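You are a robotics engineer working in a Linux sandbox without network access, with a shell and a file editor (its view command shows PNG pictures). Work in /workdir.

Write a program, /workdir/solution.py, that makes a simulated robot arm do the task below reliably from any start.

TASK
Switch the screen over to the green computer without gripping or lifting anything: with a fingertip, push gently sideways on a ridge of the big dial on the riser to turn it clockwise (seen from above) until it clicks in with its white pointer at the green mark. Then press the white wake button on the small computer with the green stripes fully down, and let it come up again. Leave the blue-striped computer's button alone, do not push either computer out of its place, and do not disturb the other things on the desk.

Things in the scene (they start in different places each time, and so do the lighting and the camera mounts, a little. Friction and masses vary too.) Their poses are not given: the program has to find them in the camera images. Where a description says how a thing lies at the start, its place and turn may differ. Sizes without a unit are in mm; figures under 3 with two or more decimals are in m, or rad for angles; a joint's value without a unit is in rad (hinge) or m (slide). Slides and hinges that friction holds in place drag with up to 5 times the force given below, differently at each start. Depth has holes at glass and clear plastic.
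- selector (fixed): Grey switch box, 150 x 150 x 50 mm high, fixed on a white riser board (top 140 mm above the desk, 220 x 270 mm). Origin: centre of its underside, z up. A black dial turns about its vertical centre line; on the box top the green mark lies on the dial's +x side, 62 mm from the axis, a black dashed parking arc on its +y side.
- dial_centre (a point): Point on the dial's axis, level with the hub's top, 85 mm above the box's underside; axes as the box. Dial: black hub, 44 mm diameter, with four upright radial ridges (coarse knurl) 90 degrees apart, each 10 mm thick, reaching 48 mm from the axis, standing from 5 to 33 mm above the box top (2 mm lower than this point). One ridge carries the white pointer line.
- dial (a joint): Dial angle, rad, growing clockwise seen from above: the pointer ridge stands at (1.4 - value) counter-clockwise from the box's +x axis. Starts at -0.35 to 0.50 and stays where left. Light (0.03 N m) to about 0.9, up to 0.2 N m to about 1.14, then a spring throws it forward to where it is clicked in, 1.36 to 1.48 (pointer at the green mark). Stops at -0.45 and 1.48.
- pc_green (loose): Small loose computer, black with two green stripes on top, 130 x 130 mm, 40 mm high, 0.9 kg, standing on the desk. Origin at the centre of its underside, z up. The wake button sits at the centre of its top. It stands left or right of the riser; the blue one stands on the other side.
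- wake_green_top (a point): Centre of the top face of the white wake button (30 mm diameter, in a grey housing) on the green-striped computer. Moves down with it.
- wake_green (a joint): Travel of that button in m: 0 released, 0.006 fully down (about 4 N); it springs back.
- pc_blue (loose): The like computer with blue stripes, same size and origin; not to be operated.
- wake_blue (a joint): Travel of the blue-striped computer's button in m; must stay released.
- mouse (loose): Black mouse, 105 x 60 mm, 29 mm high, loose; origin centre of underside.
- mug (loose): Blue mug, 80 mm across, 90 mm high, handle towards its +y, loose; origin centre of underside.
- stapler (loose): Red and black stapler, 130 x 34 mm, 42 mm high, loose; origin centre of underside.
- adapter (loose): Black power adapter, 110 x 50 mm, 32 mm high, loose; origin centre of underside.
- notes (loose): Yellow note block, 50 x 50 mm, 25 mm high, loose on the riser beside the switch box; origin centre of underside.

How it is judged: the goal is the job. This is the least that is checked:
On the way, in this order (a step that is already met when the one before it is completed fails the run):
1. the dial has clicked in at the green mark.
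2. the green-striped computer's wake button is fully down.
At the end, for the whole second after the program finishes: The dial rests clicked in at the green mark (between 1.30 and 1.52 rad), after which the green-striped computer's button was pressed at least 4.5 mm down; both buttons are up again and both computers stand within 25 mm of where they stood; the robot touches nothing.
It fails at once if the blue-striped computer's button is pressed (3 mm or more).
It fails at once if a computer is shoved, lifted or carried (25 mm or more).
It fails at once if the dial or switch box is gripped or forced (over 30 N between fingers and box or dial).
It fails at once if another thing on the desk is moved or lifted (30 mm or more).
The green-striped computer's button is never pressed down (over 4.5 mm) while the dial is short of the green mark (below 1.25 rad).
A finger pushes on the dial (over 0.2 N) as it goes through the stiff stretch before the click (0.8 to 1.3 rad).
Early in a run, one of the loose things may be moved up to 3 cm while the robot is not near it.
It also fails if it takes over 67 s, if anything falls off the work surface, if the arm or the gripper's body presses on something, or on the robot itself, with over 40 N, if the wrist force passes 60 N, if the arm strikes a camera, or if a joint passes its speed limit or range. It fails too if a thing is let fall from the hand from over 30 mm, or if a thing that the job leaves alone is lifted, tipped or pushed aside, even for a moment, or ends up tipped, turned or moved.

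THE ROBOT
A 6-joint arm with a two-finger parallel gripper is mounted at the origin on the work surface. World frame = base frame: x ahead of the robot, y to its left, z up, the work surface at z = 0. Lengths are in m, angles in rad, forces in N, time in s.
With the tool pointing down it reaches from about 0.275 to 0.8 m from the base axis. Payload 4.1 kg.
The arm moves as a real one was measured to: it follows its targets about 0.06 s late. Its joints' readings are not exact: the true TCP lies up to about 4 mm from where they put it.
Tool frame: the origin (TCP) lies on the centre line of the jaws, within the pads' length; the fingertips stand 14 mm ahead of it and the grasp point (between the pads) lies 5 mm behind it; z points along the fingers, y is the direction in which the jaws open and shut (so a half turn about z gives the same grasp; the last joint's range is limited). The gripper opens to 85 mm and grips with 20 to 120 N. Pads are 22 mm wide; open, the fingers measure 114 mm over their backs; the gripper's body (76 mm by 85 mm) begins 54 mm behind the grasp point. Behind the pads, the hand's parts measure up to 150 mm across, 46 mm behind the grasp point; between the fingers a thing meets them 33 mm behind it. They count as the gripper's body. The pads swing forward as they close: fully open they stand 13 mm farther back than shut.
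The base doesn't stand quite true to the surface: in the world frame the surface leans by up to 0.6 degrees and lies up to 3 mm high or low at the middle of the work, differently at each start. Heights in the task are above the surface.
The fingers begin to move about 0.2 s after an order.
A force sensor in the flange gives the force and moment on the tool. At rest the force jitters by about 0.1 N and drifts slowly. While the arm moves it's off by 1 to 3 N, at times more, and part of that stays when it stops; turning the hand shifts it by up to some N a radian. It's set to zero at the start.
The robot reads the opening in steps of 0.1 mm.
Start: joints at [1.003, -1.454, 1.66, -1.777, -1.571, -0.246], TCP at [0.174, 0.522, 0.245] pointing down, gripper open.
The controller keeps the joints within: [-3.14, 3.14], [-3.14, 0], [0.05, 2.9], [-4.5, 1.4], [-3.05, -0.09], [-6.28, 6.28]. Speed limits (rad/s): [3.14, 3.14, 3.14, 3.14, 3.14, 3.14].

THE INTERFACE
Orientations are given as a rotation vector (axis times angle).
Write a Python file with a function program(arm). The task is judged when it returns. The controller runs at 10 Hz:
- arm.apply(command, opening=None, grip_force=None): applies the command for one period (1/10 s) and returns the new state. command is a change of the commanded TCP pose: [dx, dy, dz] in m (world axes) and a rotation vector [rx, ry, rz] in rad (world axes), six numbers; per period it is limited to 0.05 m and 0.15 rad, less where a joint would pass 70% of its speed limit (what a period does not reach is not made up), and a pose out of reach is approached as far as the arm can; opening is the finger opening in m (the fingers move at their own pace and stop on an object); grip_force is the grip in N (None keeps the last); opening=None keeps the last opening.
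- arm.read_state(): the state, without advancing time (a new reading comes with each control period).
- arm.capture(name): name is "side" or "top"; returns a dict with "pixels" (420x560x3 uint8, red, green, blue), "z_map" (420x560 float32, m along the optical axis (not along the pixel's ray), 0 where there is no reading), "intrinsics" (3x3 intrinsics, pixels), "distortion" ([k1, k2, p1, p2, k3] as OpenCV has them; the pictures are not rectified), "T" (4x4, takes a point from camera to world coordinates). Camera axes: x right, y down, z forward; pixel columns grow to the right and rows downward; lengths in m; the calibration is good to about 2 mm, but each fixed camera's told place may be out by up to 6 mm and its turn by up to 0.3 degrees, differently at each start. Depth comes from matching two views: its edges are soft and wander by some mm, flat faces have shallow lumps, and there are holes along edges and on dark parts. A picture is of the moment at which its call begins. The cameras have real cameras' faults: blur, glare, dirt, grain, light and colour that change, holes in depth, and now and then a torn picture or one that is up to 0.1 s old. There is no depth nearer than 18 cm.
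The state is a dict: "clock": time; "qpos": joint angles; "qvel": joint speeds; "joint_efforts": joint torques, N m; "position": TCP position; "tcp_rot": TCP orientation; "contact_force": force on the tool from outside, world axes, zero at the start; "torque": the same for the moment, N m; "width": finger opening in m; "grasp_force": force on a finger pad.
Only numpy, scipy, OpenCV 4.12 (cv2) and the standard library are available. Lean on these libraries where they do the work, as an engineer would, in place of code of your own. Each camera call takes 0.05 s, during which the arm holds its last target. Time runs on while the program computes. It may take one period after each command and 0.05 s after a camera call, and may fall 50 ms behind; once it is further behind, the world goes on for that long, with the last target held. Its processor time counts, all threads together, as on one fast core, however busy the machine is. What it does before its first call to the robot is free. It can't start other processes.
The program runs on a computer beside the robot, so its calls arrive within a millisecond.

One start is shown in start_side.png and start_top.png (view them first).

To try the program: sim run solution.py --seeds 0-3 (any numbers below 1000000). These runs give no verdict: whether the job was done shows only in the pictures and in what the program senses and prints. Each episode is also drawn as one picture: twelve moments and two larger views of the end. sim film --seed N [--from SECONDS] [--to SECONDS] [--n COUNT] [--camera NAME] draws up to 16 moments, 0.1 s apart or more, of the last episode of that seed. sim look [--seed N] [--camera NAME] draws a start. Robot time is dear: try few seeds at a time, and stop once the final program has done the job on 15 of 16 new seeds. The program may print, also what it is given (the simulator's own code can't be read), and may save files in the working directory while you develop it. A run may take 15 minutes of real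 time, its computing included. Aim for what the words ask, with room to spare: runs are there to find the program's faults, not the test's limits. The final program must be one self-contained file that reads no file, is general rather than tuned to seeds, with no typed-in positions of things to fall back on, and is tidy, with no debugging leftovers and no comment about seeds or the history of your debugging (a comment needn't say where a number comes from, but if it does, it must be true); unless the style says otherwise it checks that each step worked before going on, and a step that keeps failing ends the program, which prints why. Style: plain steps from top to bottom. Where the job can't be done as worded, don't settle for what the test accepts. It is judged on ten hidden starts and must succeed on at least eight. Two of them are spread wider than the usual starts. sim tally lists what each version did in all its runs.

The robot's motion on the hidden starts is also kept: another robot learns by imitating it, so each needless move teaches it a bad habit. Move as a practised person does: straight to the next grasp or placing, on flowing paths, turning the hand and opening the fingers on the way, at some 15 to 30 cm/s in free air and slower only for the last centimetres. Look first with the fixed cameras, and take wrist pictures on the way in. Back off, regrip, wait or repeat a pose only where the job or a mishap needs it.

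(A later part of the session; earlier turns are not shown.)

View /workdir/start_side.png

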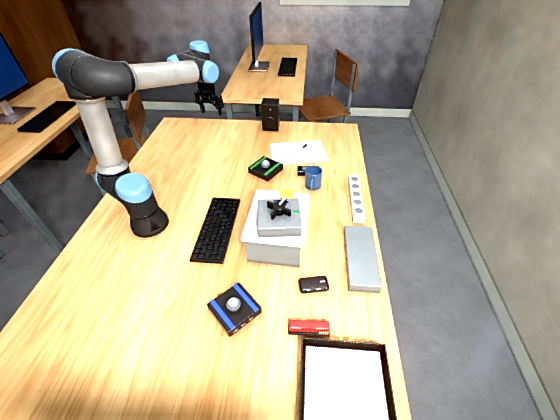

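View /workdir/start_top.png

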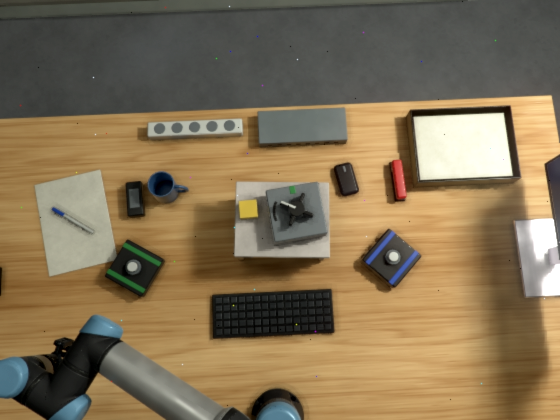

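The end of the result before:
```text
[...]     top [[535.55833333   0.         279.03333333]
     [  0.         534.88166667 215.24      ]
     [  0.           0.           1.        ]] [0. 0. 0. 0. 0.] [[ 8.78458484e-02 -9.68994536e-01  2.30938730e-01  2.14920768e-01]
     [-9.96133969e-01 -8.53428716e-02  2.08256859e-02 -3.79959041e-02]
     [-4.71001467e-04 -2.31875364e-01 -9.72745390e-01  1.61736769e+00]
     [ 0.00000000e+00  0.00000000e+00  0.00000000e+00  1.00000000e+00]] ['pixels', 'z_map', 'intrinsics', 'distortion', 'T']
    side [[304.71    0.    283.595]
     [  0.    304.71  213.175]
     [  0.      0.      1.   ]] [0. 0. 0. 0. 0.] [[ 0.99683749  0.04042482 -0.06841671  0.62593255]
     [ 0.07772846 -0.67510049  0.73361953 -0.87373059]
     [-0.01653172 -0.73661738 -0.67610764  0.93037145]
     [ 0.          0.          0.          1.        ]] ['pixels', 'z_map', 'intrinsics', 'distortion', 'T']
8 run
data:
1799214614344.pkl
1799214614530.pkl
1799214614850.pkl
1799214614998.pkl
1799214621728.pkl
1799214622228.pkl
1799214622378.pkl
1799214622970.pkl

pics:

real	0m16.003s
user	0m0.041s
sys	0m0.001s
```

```bash
cd /workdir; cat > v.py <<'E'
import numpy as np,pickle,glob,cv2
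fs=sorted(glob.glob('data/*.pkl'))
D=[pickle.load(open(f,'rb')) for f in fs]
def ortho(c,x0,y0,half,res,z):
    g=np.arange(-half,half,res); X,Y=np.meshgrid(x0+g,y0-g)
    P=np.stack([X,Y,np.full_like(X,z)],-1); T=c['T']; Q=(P-T[:3,3])@T[:3,:3]; K=c['intrinsics']
    u=(Q[...,0]/Q[...,2]*K[0,0]+K[0,2]).astype('f4'); v=(Q[...,1]/Q[...,2]*K[1,1]+K[1,2]).astype('f4')
    return cv2.remap(c['pixels'],u,v,cv2.INTER_CUBIC),cv2.remap(cloud(c)[...,2].astype('f4'),u,v,cv2.INTER_NEAREST)
def cloud(c):
    K=c['intrinsics'];v,u=np.mgrid[:420,:560];z=c['z_map'];P=np.stack([(u-K[0,2])/K[0,0]*z,(v-K[1,2])/K[1,1]*z,z],-1)
    P=P@c['T'][:3,:3].T+c['T'][:3,3];P[z==0]=np.nan;return P
def col(z,a,b):
    im=cv2.applyColorMap(np.clip(np.nan_to_num((z-a)/(b-a))*255,0,255).astype('u1'),cv2.COLORMAP_TURBO);im[np.isnan(z)]=0;return im
if __name__=='__main__':
    cv2.imwrite('pics/a.png',np.vstack([np.hstack([d['top'][0]['pixels'][...,::-1] for d in D[i:i+3]]+[np.zeros((420,560,3),'u1')]*(3-len(D[i:i+3]))) for i in (0,3,6)]))
    rows=[]
    for d in D[:4]:
        r=[]
        for n in('top','side'):
            a,z=ortho(d[n][0],.6,0,.2,.001,.22); r+=[a[...,::-1],col(z,.13,.24)]
        rows.append(np.hstack(r))
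    cv2.imwrite('pics/b.png',np.vstack(rows))
E
python3 v.py
```

View /workdir/pics/a.png

View /workdir/pics/b.png

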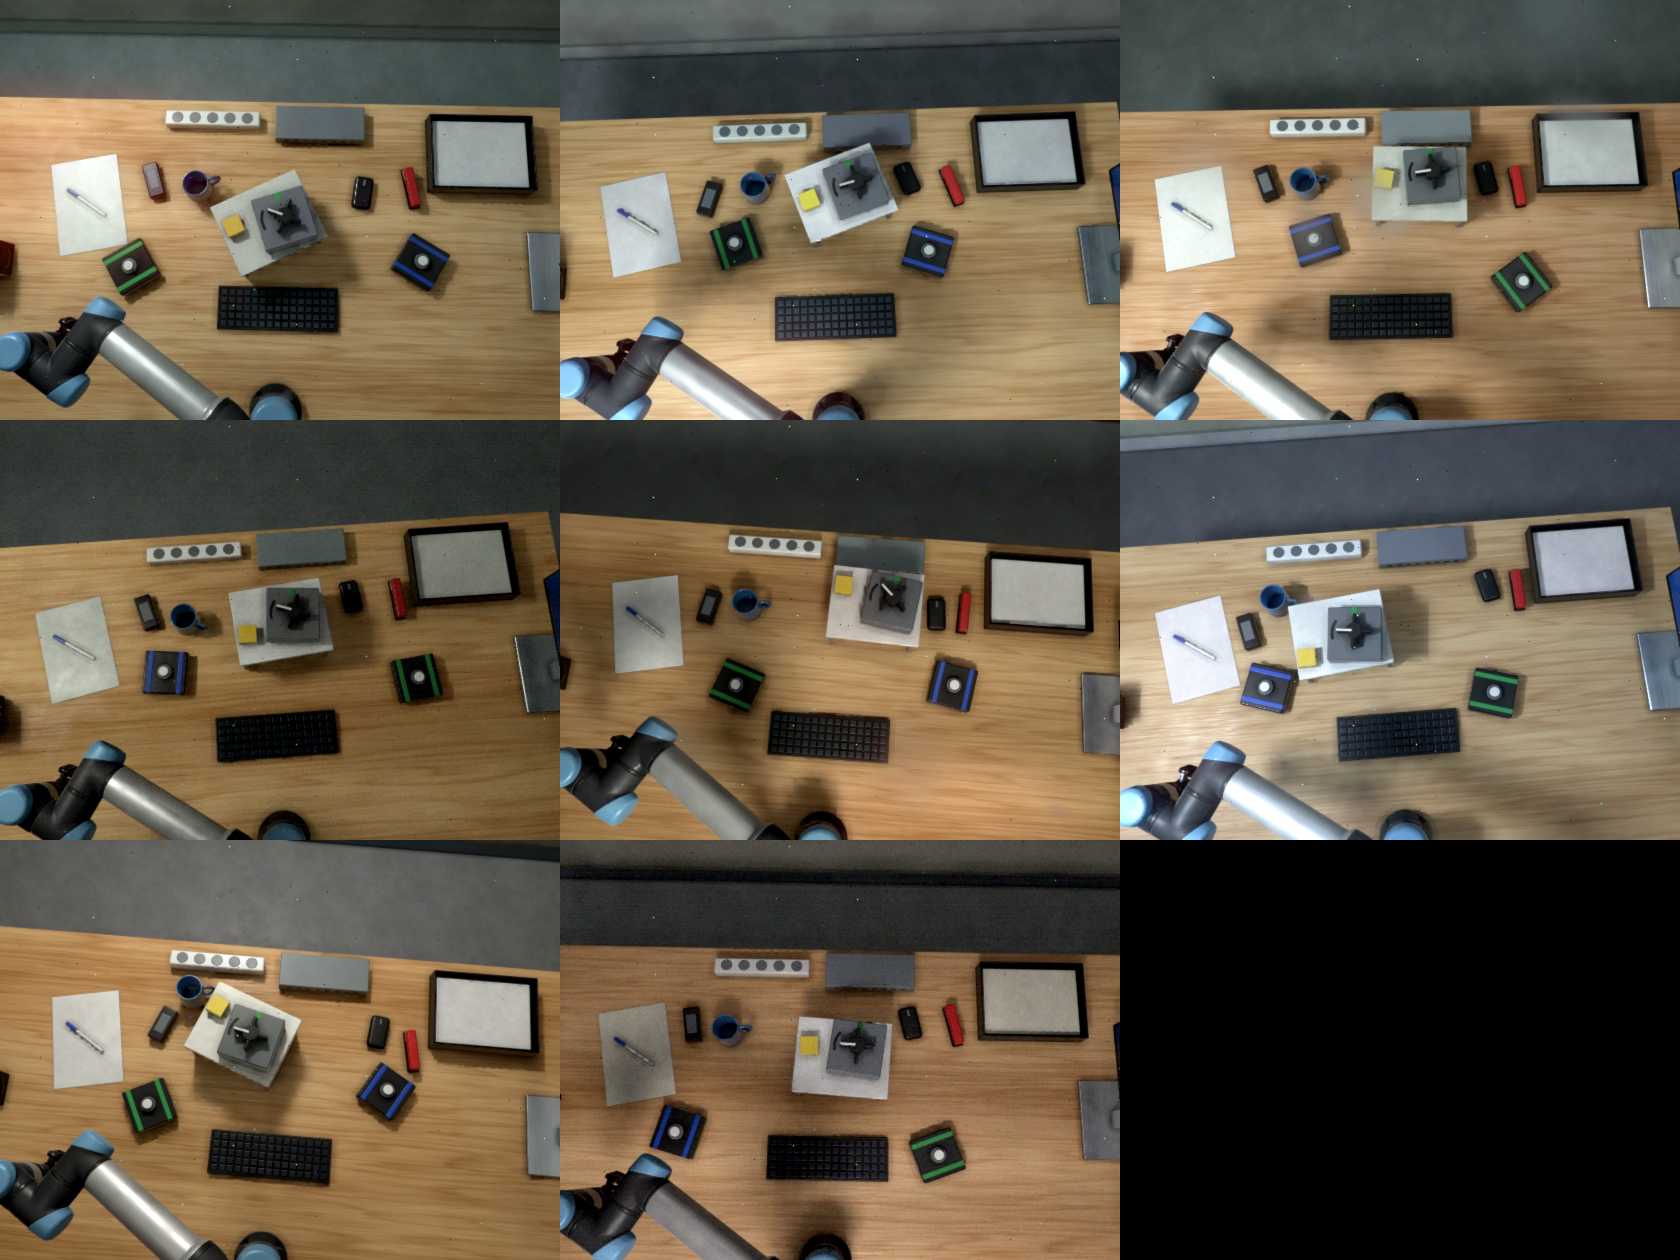

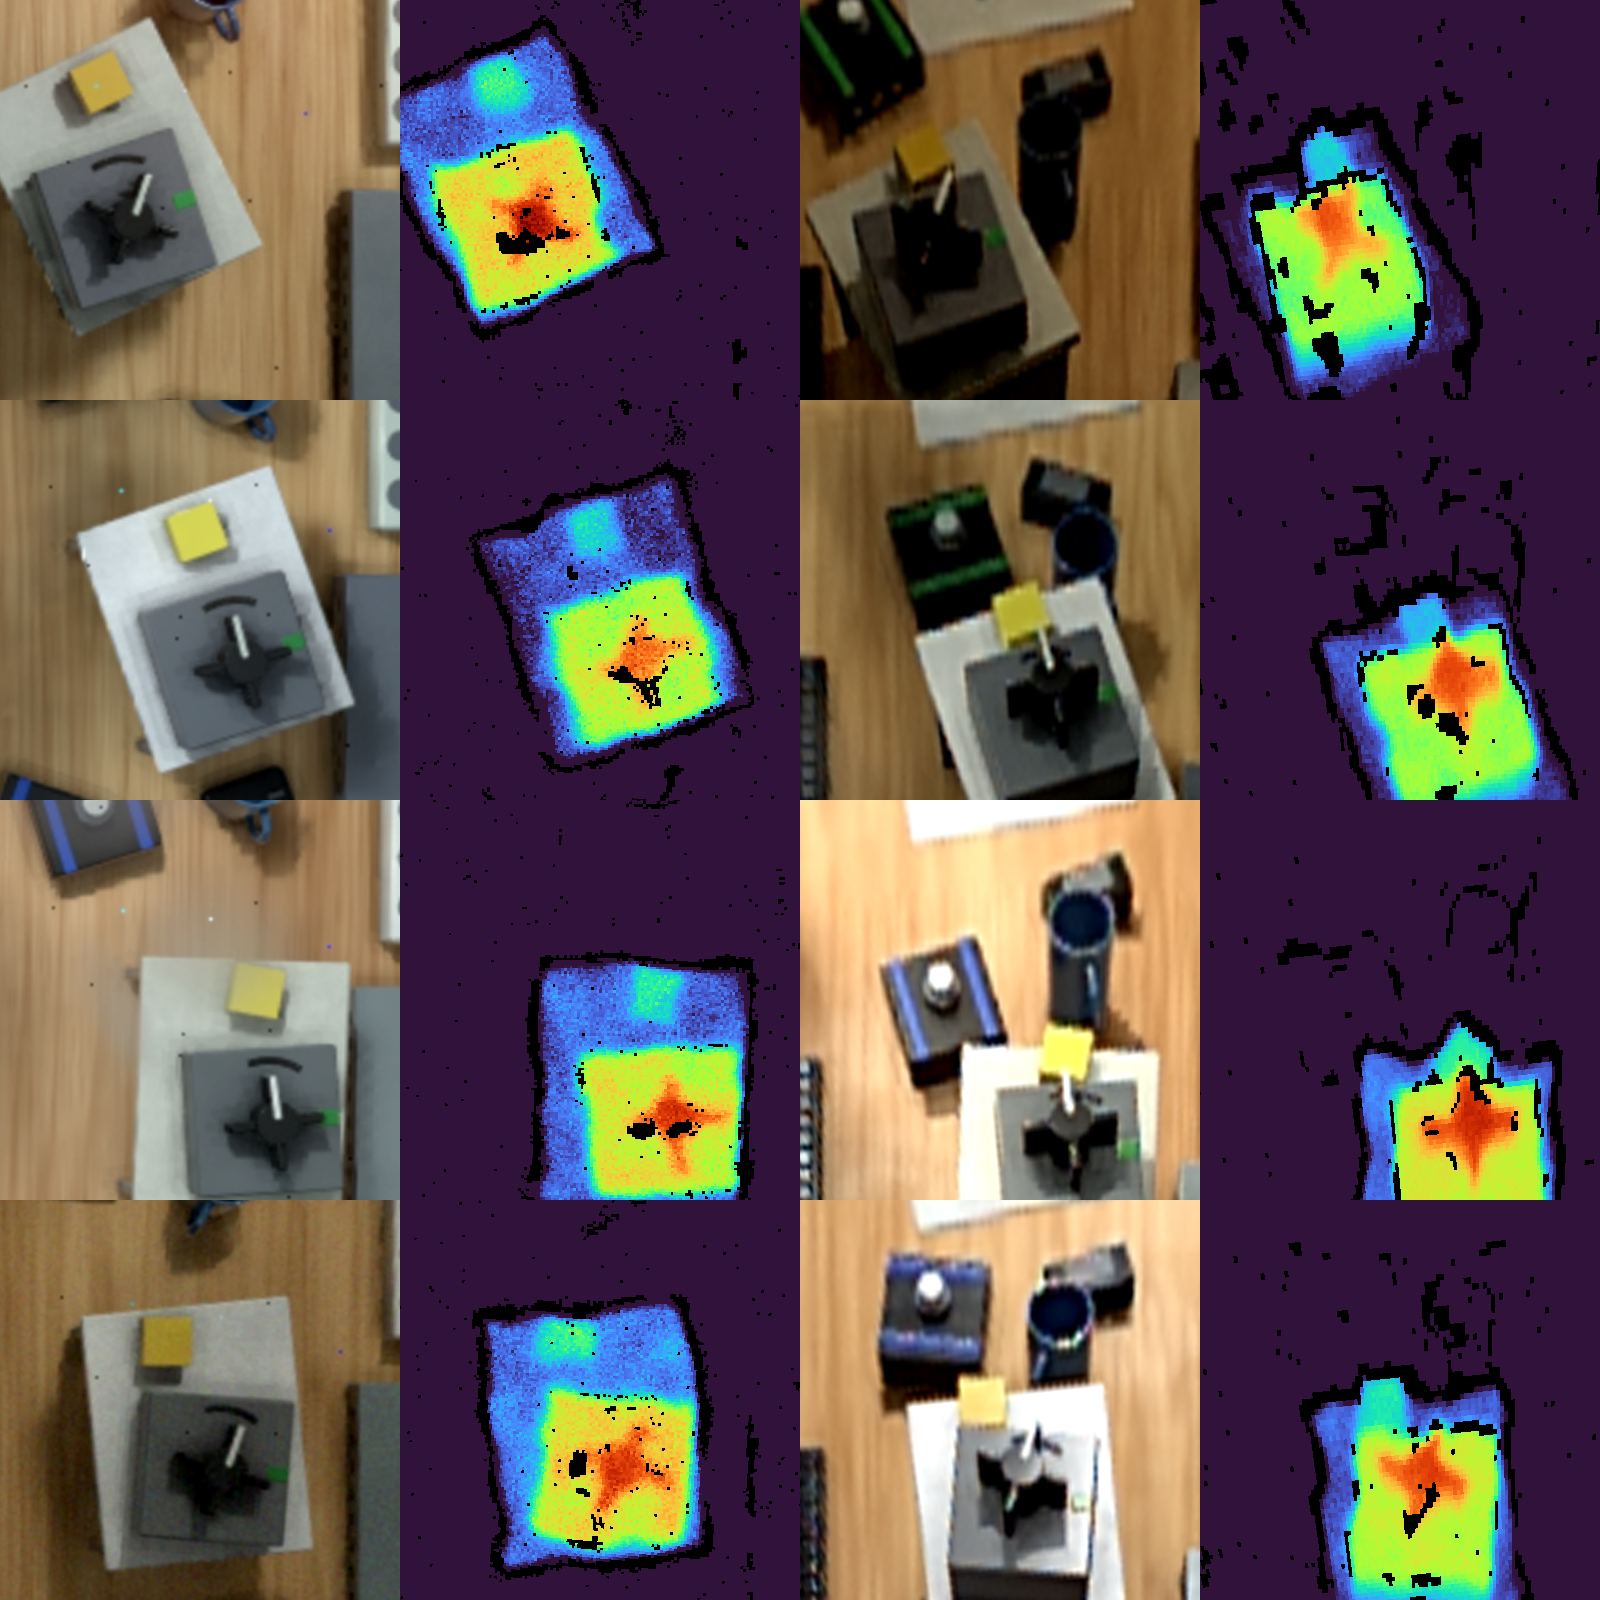

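```bash
cd /workdir; cat > v2.py <<'E'
from v import *
def plane(c):
    P=cloud(c).reshape(-1,3);P=P[(abs(P[:,2])<.04)&(P[:,0]>.2)&(P[:,0]<.85)&(abs(P[:,1])<.6)]
    A=np.c_[P[:,:2]-[.55,0],np.ones(len(P))];m=np.ones(len(P),bool)
    for t in(.015,.008,.005,.005):
        w=np.linalg.lstsq(A[m],P[m,2],rcond=None)[0];m=abs(A@w-P[:,2])<t
    return w,(A@w-P[:,2])[m].std()
R=[];R2=[]
for d in D:
    c=d['top'][0];P=cloud(c);m=(P[...,2]>.175)&(P[...,2]<.24)&(P[...,0]>.42)&(abs(P[...,1])<.3)
    x,y=np.median(P[m],0)[:2]
    out=[]
    for n in('top','side'):
        w,s=plane(d[n][0]);Q=cloud(d[n][0]);r=np.hypot(Q[...,0]-x,Q[...,1]-y)
        out.append((np.round(np.degrees(w[:2]),2),round(w[2]*1e3,1),round(s*1e3,1),round(1e3*(np.median(Q[(r>.05)&(r<.062)&(Q[...,2]>.17)][:,2])-w@[x-.55,y,1]),1)))
    print(round(x,3),round(y,3),*out)
    for n,L in(('top',R),('side',R2)):
        cc=dict(d[n][0]);cc['pixels']=np.median([k['pixels'] for k in d[n]],0).astype('u1')
        a=ortho(cc,x,y,.1,.0005,.223)[0][:400,:400,::-1];L.append((255*(a/255)**.7).astype('u1'))
cv2.imwrite('pics/a.png',np.vstack([np.hstack(R[:4]),np.hstack(R2[:4]),np.hstack(R[4:]),np.hstack(R2[4:])]))
R=[]
for d,(u,v) in zip([D[0],D[1],D[2],D[3]],[(128,265),(174,243),(403,281),(418,257)]):
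    c=d['top'][0];P=cloud(c);p=np.nanmedian(P[v-2:v+3,u-2:u+3].reshape(-1,3),0);print(p)
    r=[]
    for n in('top','side'):
        a,z=ortho(d[n][0],p[0],p[1],.1,.0005,.055);r+=[a[:400,:400,::-1],col(z,.0,.08)[:400,:400]]
    R.append(np.hstack(r))
cv2.imwrite('pics/b.png',np.vstack(R))
E
python3 v2.py; sim look --seed 3 --camera side
```

View /workdir/pics/a.png

View /workdir/pics/b.png

```text
0.524 -0.013 (array([0.42, 0.04]), np.float64(7.4), np.float64(2.7), np.float64(191.0)) (array([ 0.61, -0.06]), np.float64(-6.2), np.float64(2.4), np.float64(191.2))
0.639 -0.058 (array([-0.53,  0.32]), np.float64(0.5), np.float64(2.7), np.float64(189.6)) (array([-0.51, -0.02]), np.float64(-3.4), np.float64(2.4), np.float64(189.9))
0.666 -0.117 (array([0.03, 0.42]), np.float64(3.6), np.float64(2.7), np.float64(190.5)) (array([-0.25,  0.51]), np.float64(5.3), np.float64(2.4), np.float64(189.5))
0.617 -0.071 (array([0.19, 0.38]), np.float64(8.3), np.float64(2.7), np.float64(189.4)) (array([0.57, 0.5 ]), np.float64(1.5), np.float64(2.4), np.float64(188.5))
0.663 -0.153 (array([-0.5 , -0.19]), np.float64(-4.9), np.float64(2.7), np.float64(190.9)) (array([-0.37,  0.06]), np.float64(2.8), np.float64(2.4), np.float64(191.4))
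0.557 0.096 (array([-0.11,  0.58]), np.float64(10.0), np.float64(2.7), np.float64(188.1)) (array([0.12, 0.74]), np.float64(-0.0), np.float64(2.4), np.float64(189.8))
0.597 0.079 (array([0.55, 0.37]), np.float64(3.3), np.float64(2.7), np.float64(190.3)) (array([0.35, 0.52]), np.float64(4.7), np.float64(2.3), np.float64(189.3))
0.578 -0.075 (array([-0.55, -0.16]), np.float64(8.3), np.float64(2.7), np.float64(189.7)) (array([-0.33,  0.19]), np.float64(3.1), np.float64(2.4), np.float64(190.6))
[0.40405108 0.43679527 0.06434584]
[0.51018321 0.30388669 0.05830299]
[ 0.38428603 -0.38445305  0.05990089]
[ 0.43363129 -0.42964907  0.06541423]
picture: /workdir/pics/look_1.png
```

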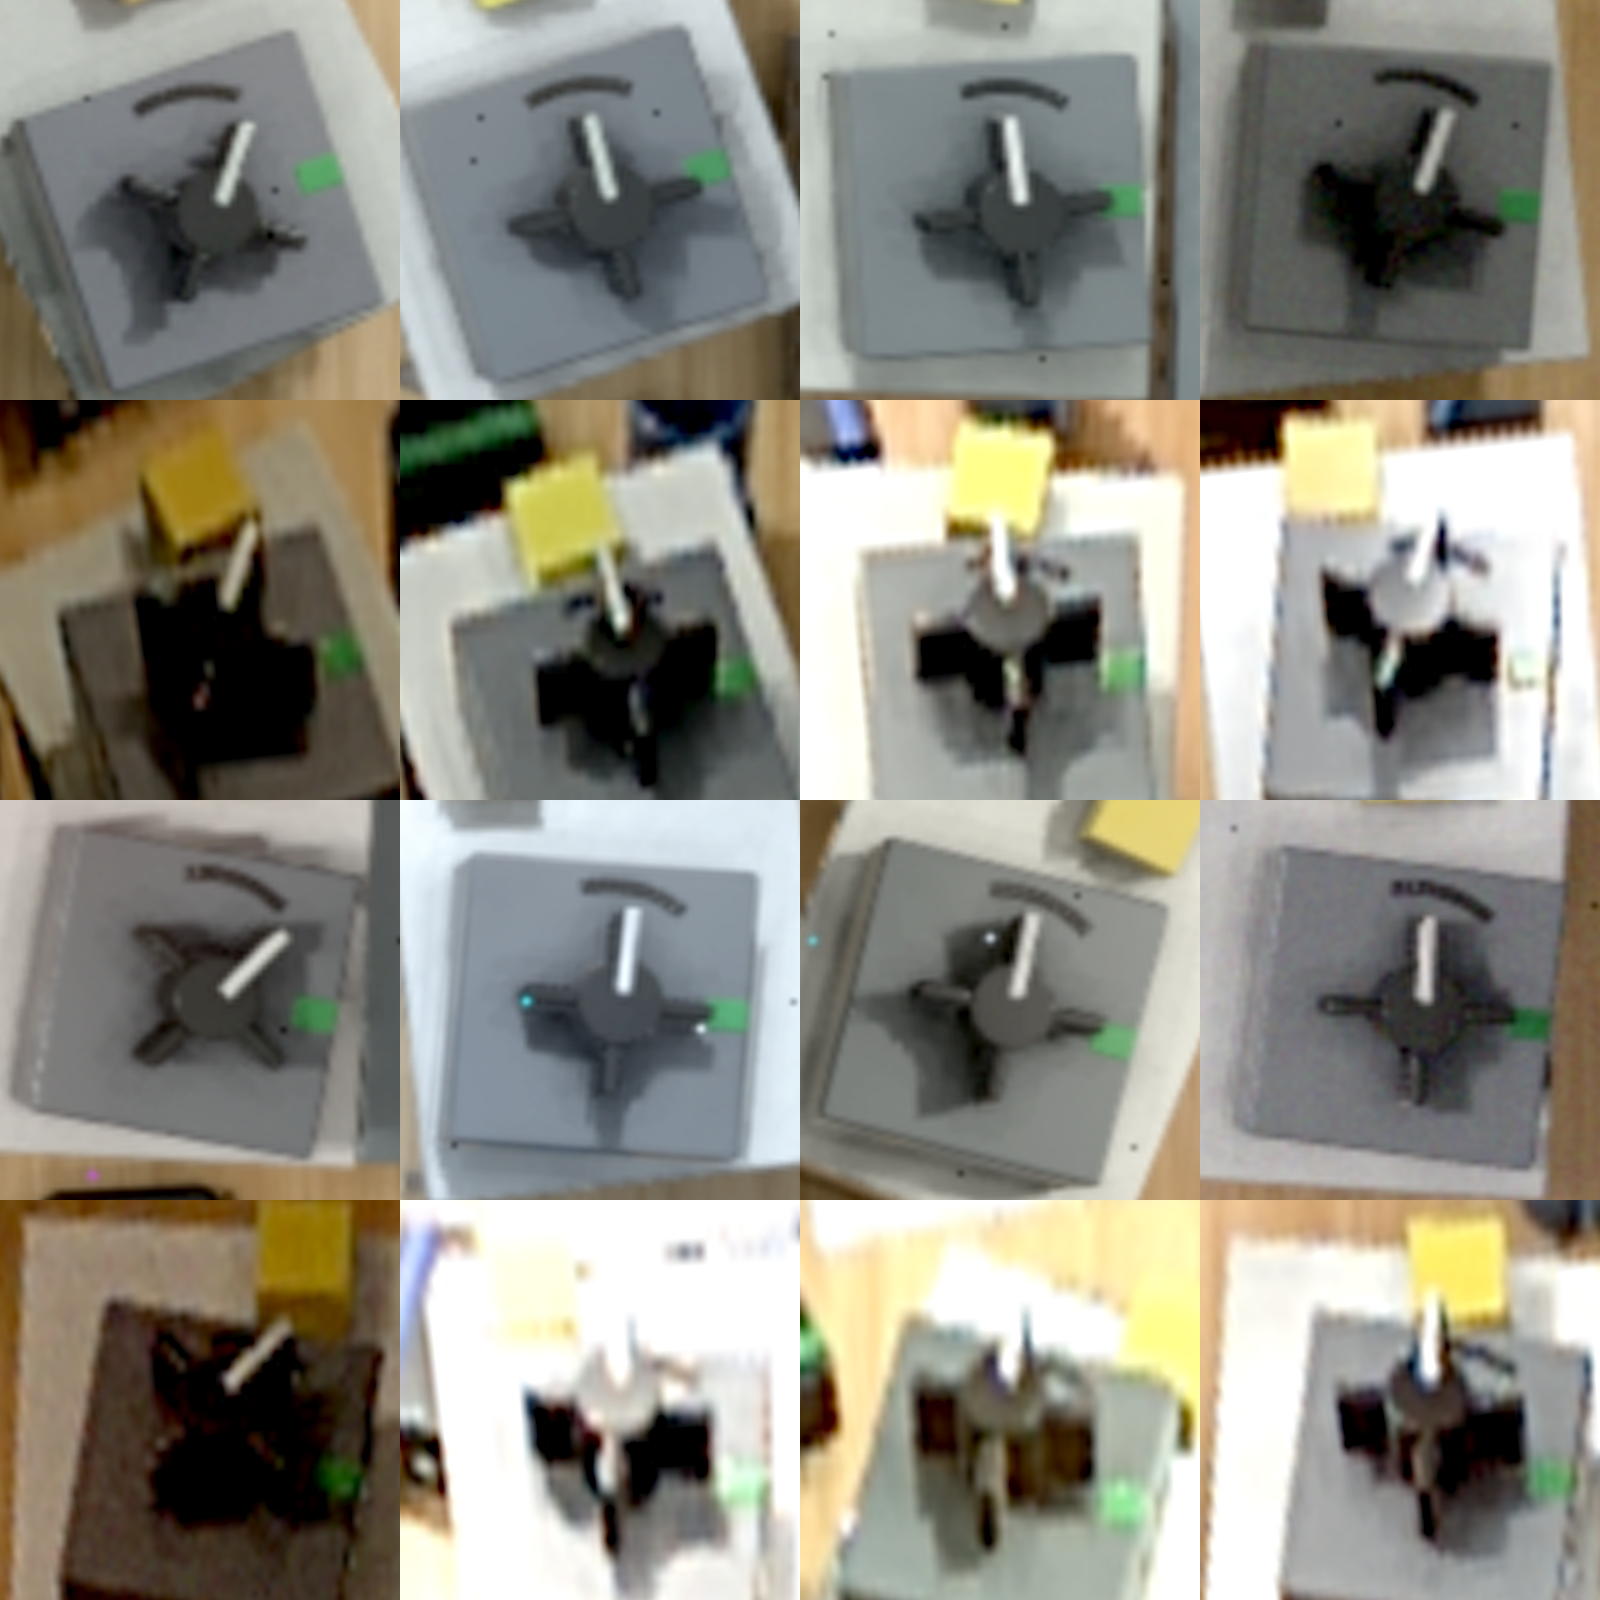

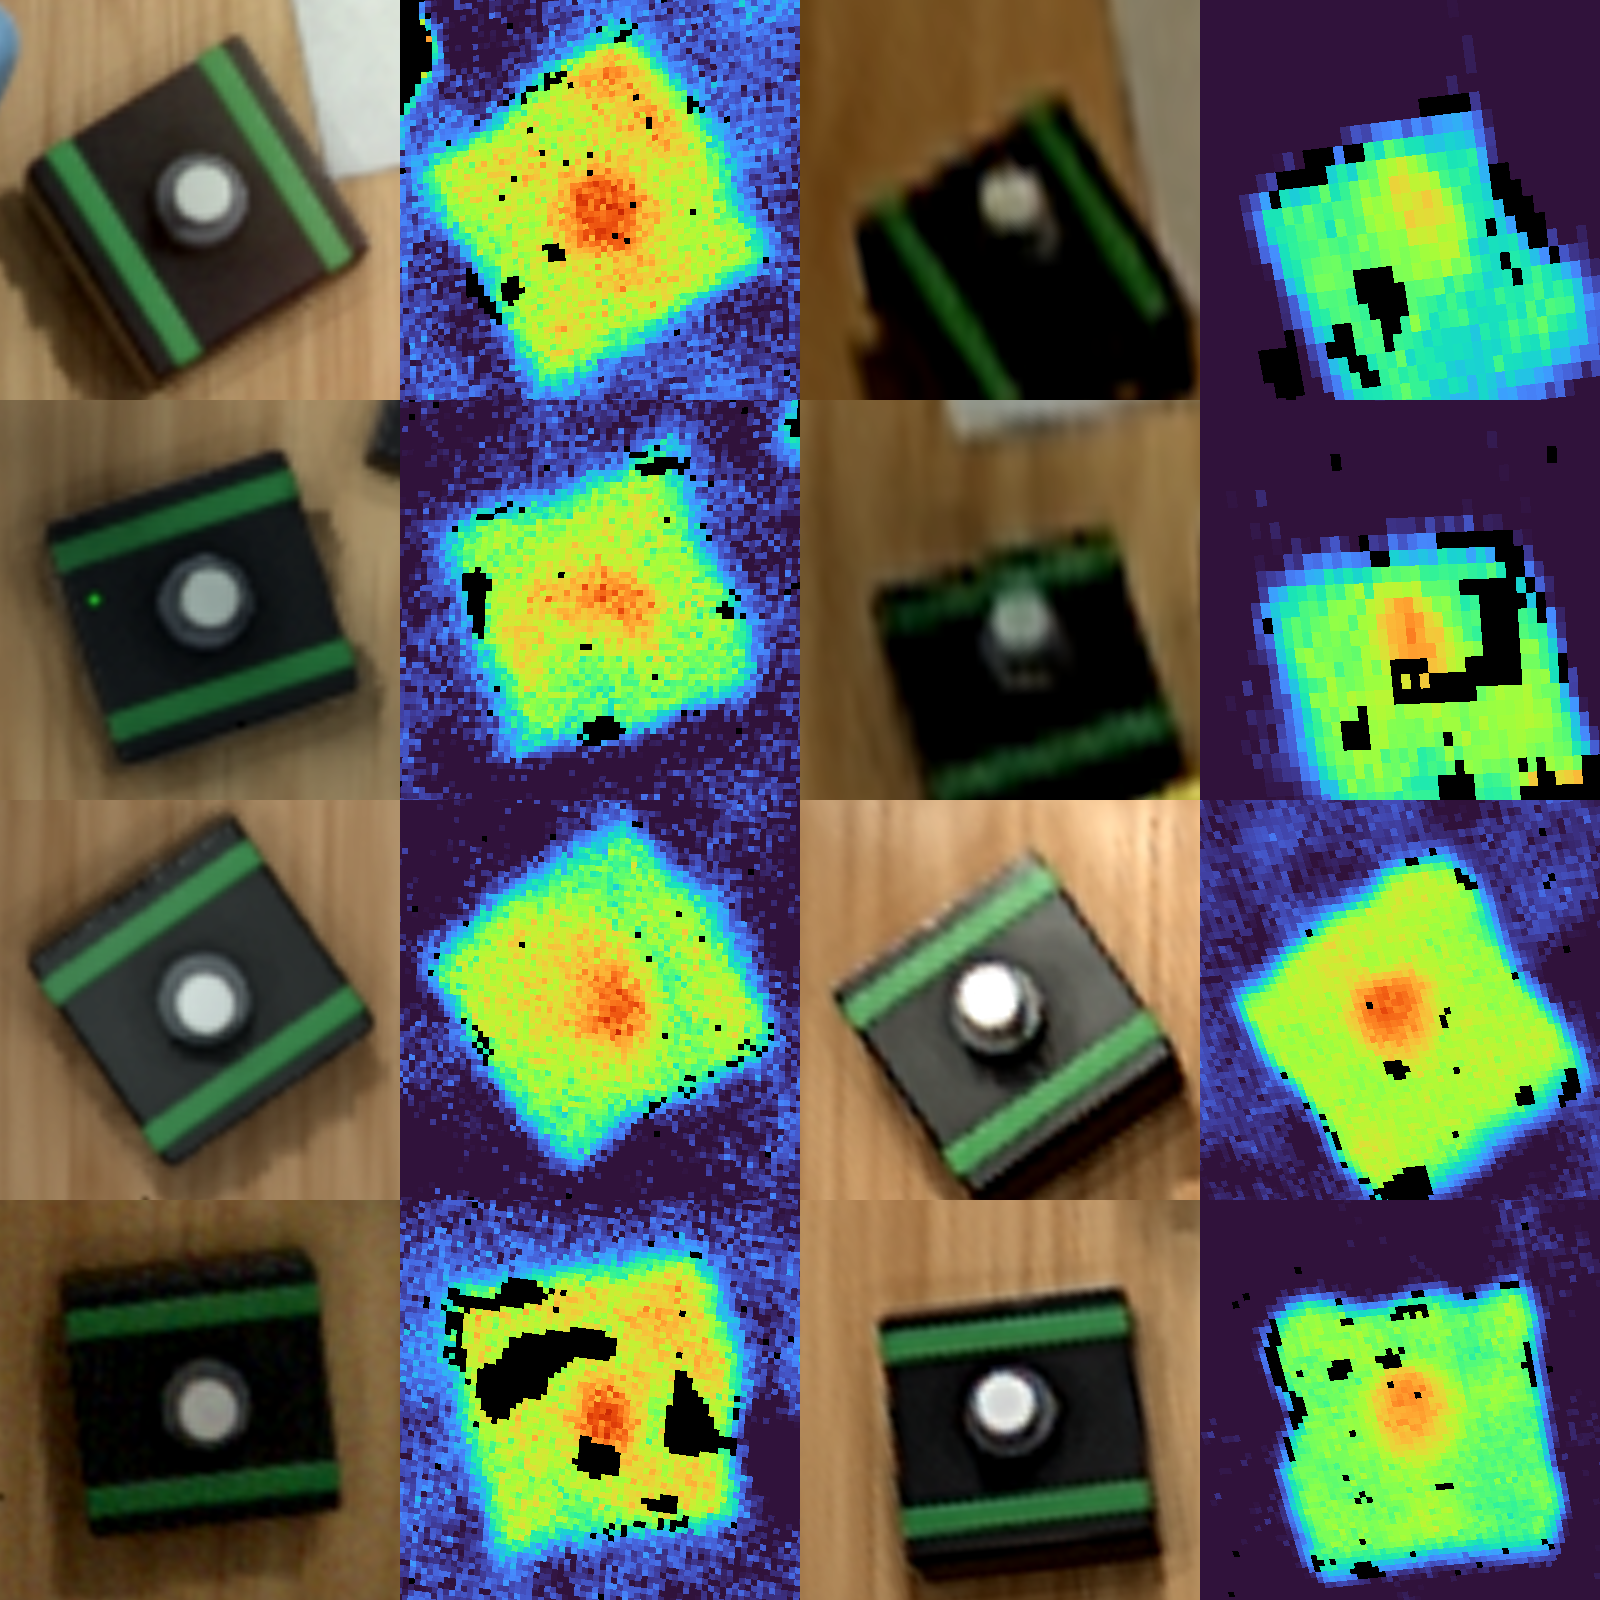

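```bash
cd /workdir; cat > per.py <<'E'
import cv2
import numpy as np
from scipy.spatial.transform import Rotation

cv2.setNumThreads(1)

BOX_TOP = 0.190
HUB_TOP = 0.225
POINTER_MID = 0.026
MARK_RADIUS = 0.062
PC_TOP = 0.040
BUTTON_TOP = 0.058

def unit(angle):
    return np.array([np.cos(angle), np.sin(angle)])

def wrap(angle):
    return (angle + np.pi) % (2 * np.pi) - np.pi

class View:
    def __init__(self, shots, desk=None):
        self.rgb = np.median([s["pixels"] for s in shots], axis=0).astype(np.float32) if len(shots)>1 else shots[0]["pixels"].astype(np.float32)
        self.depth = shots[-1]["z_map"]
        self.K, self.dist, self.T = (np.asarray(shots[0][k], float) for k in ("intrinsics", "distortion", "T"))
        self.desk = self.fit_desk() if desk is None else desk

    def points(self, rows, cols):
        z = self.depth[rows, cols]
        pixels = np.stack([cols, rows], -1)[z > 0].astype(np.float32)
        rays = cv2.undistortPoints(pixels[:, None], self.K, self.dist)[:, 0]
        return np.c_[rays, np.ones(len(rays))] * z[z > 0, None] @ self.T[:3, :3].T + self.T[:3, 3]

    def cloud(self, step):
        return self.points(*np.mgrid[:self.depth.shape[0]:step, :self.depth.shape[1]:step])

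    def fit_desk(self):
        p = self.cloud(4)
        p = p[(abs(p[:, 2]) < 0.03) & (np.hypot(p[:, 0], p[:, 1]) < 0.9)]
        A = np.c_[p[:, :2], np.ones(len(p))]
        plane = np.array([0, 0, np.median(p[:, 2])])
        for band in (0.015, 0.008, 0.005, 0.005):
            on = abs(A @ plane - p[:, 2]) < band
            plane = np.linalg.lstsq(A[on], p[on, 2], rcond=None)[0]
        return plane

    def desk_z(self, xy):
        return xy @ self.desk[:2] + self.desk[2]

    def project(self, p):
        q = (p - self.T[:3, 3]) @ self.T[:3, :3]
        return (q[..., :2] / q[..., 2:] * np.diag(self.K)[:2] + self.K[:2, 2]).astype(np.float32)

    def plan(self, centre, height, half, cell):
        g = np.arange(-round(half / cell), round(half / cell) + 1) * cell
        xy = np.stack(np.meshgrid(g, g), -1) + centre
        uv = self.project(np.dstack([xy, self.desk_z(xy) + height]))
        return cv2.remap(self.rgb, uv, None, cv2.INTER_LINEAR), xy

def greenness(rgb):
    return (rgb[..., 1] - np.maximum(rgb[..., 0], rgb[..., 2])) / (rgb[..., 1] + 20)

def blobs(mask):
    n, labels, stats, _ = cv2.connectedComponentsWithStats(mask.astype(np.uint8))
    return [labels == i for i in 1 + np.argsort(-stats[1:, cv2.CC_STAT_AREA])[:8]]

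def bar(xy):
    """Centre, direction, length and width of a bar-shaped set of points."""
    var, axes = np.linalg.eigh(np.cov(xy.T))
    return xy.mean(0), axes[:, 1], np.sqrt(12 * var[1]), np.sqrt(12 * abs(var[0]))

def find_box(view):
    p = view.cloud(2)
    h = p[:, 2] - view.desk_z(p[:, :2])
    reach = np.hypot(p[:, 0], p[:, 1])
    xy = p[(h > BOX_TOP - 0.015) & (h < HUB_TOP + 0.01) & (reach > 0.25) & (reach < 0.95), :2]
    from scipy.spatial import cKDTree
    centre = xy[np.argmax(cKDTree(xy).query_ball_point(xy, 0.075, return_length=True))]
    for _ in range(3):
        near = xy[np.linalg.norm(xy - centre, axis=1) < 0.115]
        centre = np.array(cv2.minAreaRect(near.astype(np.float32))[0])
    return centre

def find_pointer(view, near, dbg=None):
    rgb, xy = view.plan(near, HUB_TOP, 0.07, 0.001)
    grey = cv2.GaussianBlur(rgb.min(2), (0, 0), 1.0)
    # polar search
    best = (-1,)
    g = np.arange(-58, 59)*0.001; X, Y = np.meshgrid(g, g)
    for a in np.arange(0, 2*np.pi, np.radians(7.5)):
        u = X*np.cos(a)+Y*np.sin(a); v = -X*np.sin(a)+Y*np.cos(a)
        line = (abs(u-POINTER_MID)<0.022)&(abs(v)<0.004)
        rim = ((abs(u-POINTER_MID)<0.027)&(abs(v)<0.009)|(np.hypot(u,v)<0.02))&~line
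        k = (line/line.sum()-rim/rim.sum()).astype(np.float32)
        _, s, _, loc = cv2.minMaxLoc(cv2.matchTemplate(grey, k, cv2.TM_CCORR))
        if s > best[0]: best = (s, a, xy[loc[1]+58, loc[0]+58])
    s, a, c = best
    for _ in range(2):
        u = (xy-c)@unit(a); v = (xy-c)@unit(a+np.pi/2)
        win = (abs(u-POINTER_MID)<0.028)&(abs(v)<0.008)
        white = np.median(grey[(abs(u-POINTER_MID)<0.018)&(abs(v)<0.002)])
        rim = np.median(grey[win&(abs(v)>0.006)])
        m = blobs(win&(grey>0.6*white+0.4*rim))[0]
        mid, d, L, W = bar(xy[m]); d = d*np.sign(d@unit(a))
        a = np.arctan2(d[1], d[0]); c = mid-POINTER_MID*d
    return c, a, L, W, s, white, rim

def find_mark(view, c):
    rgb, xy = view.plan(c, BOX_TOP, 0.08, 0.001)
    g = cv2.GaussianBlur(greenness(rgb), (0,0), 1.5)
    ring = abs(np.linalg.norm(xy-c, axis=2)-MARK_RADIUS)<0.016
    peak = np.sort(g[ring])[-100]; base=np.median(g[ring])
    m = blobs(ring&(g>(peak+base)/2))[0]
    d = xy[m].mean(0)-c
    return np.arctan2(d[1], d[0]), np.linalg.norm(d), m.sum(), peak, base
E
cat > t1.py <<'E'
from v import D
from per import *
import time
for d in D:
    t=time.process_time();v=View(d['top']);t1=time.process_time();b=find_box(v);t2=time.process_time();c,a,*r=find_pointer(v,b);t3=time.process_time();y,*q=find_mark(v,c)
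    print(c.round(4),((b-c)*1e3).round(1),'dial',round(1.4-wrap(a-y),3),'yaw',round(y,3),np.round(r,4),np.round(q,4),np.round([t1-t,t2-t1,t3-t2],3))
E
python3 t1.py
cat > exp1.py <<'E'
import pickle,time
def program(arm):
    log=[];s=arm.read_state()
    first={n:[arm.capture(n) for i in range(3)] for n in('top','side')}
    v=View(first['top']);c=find_pointer(v,find_box(v))[0]
    rgb,xy=v.plan(np.array([.5,0]),.04,.6,.004);g=greenness(rgb)>.15;g&=np.linalg.norm(xy-c,axis=2)>.2;g&=(xy[...,0]>.25)&(xy[...,0]<.7)
    b=np.median(xy[g],0)
    cmd=s['position'].copy()
    def go(p,n,op=0.,shots=()):
        nonlocal cmd
        p0=cmd.copy()
        for i in range(1,n+1):
            t=i/n;q=p0+(np.array(p)-p0)*(3*t*t-2*t**3);st=arm.apply(np.r_[q-cmd,0,0,0],opening=op);cmd=q
            e={'s':st,'cmd':q}
            if i in shots: e['top']=arm.capture('top');e['side']=arm.capture('side')
            log.append(e)
    go([c[0]-.03,c[1],.31],25,shots=(15,20,23))
    go([c[0]-.03,c[1],.27],6,shots=(2,4,6))
    go(cmd,3,shots=(3,))
    go([b[0],b[1],.27],15,shots=(5,10))
    go([b[0],b[1],.11],10,shots=(3,6,9))
    go(cmd,3,shots=(3,))
    pickle.dump({'first':first,'log':log},open('/workdir/data2/%d.pkl'%int(time.time()*1000),'wb'))
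E
mkdir -p data2; cat per.py exp1.py > e.py; sim run e.py --seeds 1-4
```

```text
[ 0.5313 -0.0172] [-1.  -3.4] dial 0.474 yaw 0.302 [4.240000e-02 6.600000e-03 9.217420e+01 1.595873e+02 4.564820e+01] [ 6.130e-02  3.720e+02  4.015e-01 -3.640e-02] [0.038 0.015 0.067]
[ 0.6448 -0.0606] [2.9 1. ] dial -0.109 yaw 0.303 [4.150000e-02 6.600000e-03 9.228750e+01 1.593216e+02 4.483400e+01] [ 6.210e-02  3.390e+02  3.534e-01 -6.450e-02] [0.027 0.012 0.065]
[ 0.6759 -0.1219] [-4.8 -1.2] dial -0.249 yaw 0.045 [4.080000e-02 6.700000e-03 1.163184e+02 1.913334e+02 4.908760e+01] [ 6.290e-02  3.430e+02  3.622e-01 -2.160e-02] [0.027 0.013 0.064]
[ 0.6229 -0.0686] [0.  0.3] dial 0.078 yaw -0.098 [4.060000e-02 6.800000e-03 8.359400e+01 1.231332e+02 2.248300e+01] [6.100e-02 3.470e+02 4.454e-01 2.280e-02] [0.029 0.012 0.065]
[ 0.6731 -0.153 ] [ 1.5 -1.2] dial 0.455 yaw -0.176 [4.090000e-02 6.500000e-03 1.045732e+02 1.660695e+02 3.433820e+01] [ 6.190e-02  3.890e+02  4.317e-01 -6.800e-03] [0.024 0.012 0.065]
[0.5645 0.0954] [-1.   1.4] dial -0.124 yaw -0.081 [4.130000e-02 6.600000e-03 1.138479e+02 1.992608e+02 5.830540e+01] [ 6.24e-02  3.57e+02  3.13e-01 -9.34e-02] [0.026 0.012 0.066]
[0.6025 0.0758] [-2.1  0.2] dial -0.21 yaw -0.258 [4.190000e-02 6.500000e-03 9.005380e+01 1.677768e+02 5.608500e+01] [6.180e-02 3.510e+02 3.573e-01 2.960e-02] [0.026 0.012 0.064]
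[ 0.5878 -0.0798] [-1.2  1.9] dial -0.249 yaw -0.123 [3.960000e-02 6.600000e-03 1.039675e+02 1.664479e+02 3.313990e+01] [ 6.190e-02  3.220e+02  4.058e-01 -4.180e-02] [0.03  0.013 0.064]
seed 1: ran (9.16 s, 0.06 s of it while the program computed)
  peaks (forces smoothed over 0.04 s; joint_speed as a share of its limit): {'wrist_N': 5.83, 'joint_speed': 0.3}
seed 2: ran (9.17 s, 0.07 s of it while the program computed)
  peaks (forces smoothed over 0.04 s; joint_speed as a share of its limit): {'wrist_N': 5.76, 'joint_speed': 0.31}
seed 3: ran (9.16 s, 0.06 s of it while the program computed)
  peaks (forces smoothed over 0.04 s; joint_speed as a share of its limit): {'wrist_N': 5.94, 'joint_speed': 0.31}
seed 4: ran (9.1 s)
  peaks (forces smoothed over 0.04 s; joint_speed as a share of its limit): {'wrist_N': 6.58, 'joint_speed': 0.35}
seed 1 drawn, picture: /workdir/pics/film_12_1.png
seed 2 drawn, picture: /workdir/pics/film_12_2.png
seed 3 drawn, picture: /workdir/pics/film_12_3.png
seed 4 drawn, picture: /workdir/pics/film_12_4.png
4 run
```

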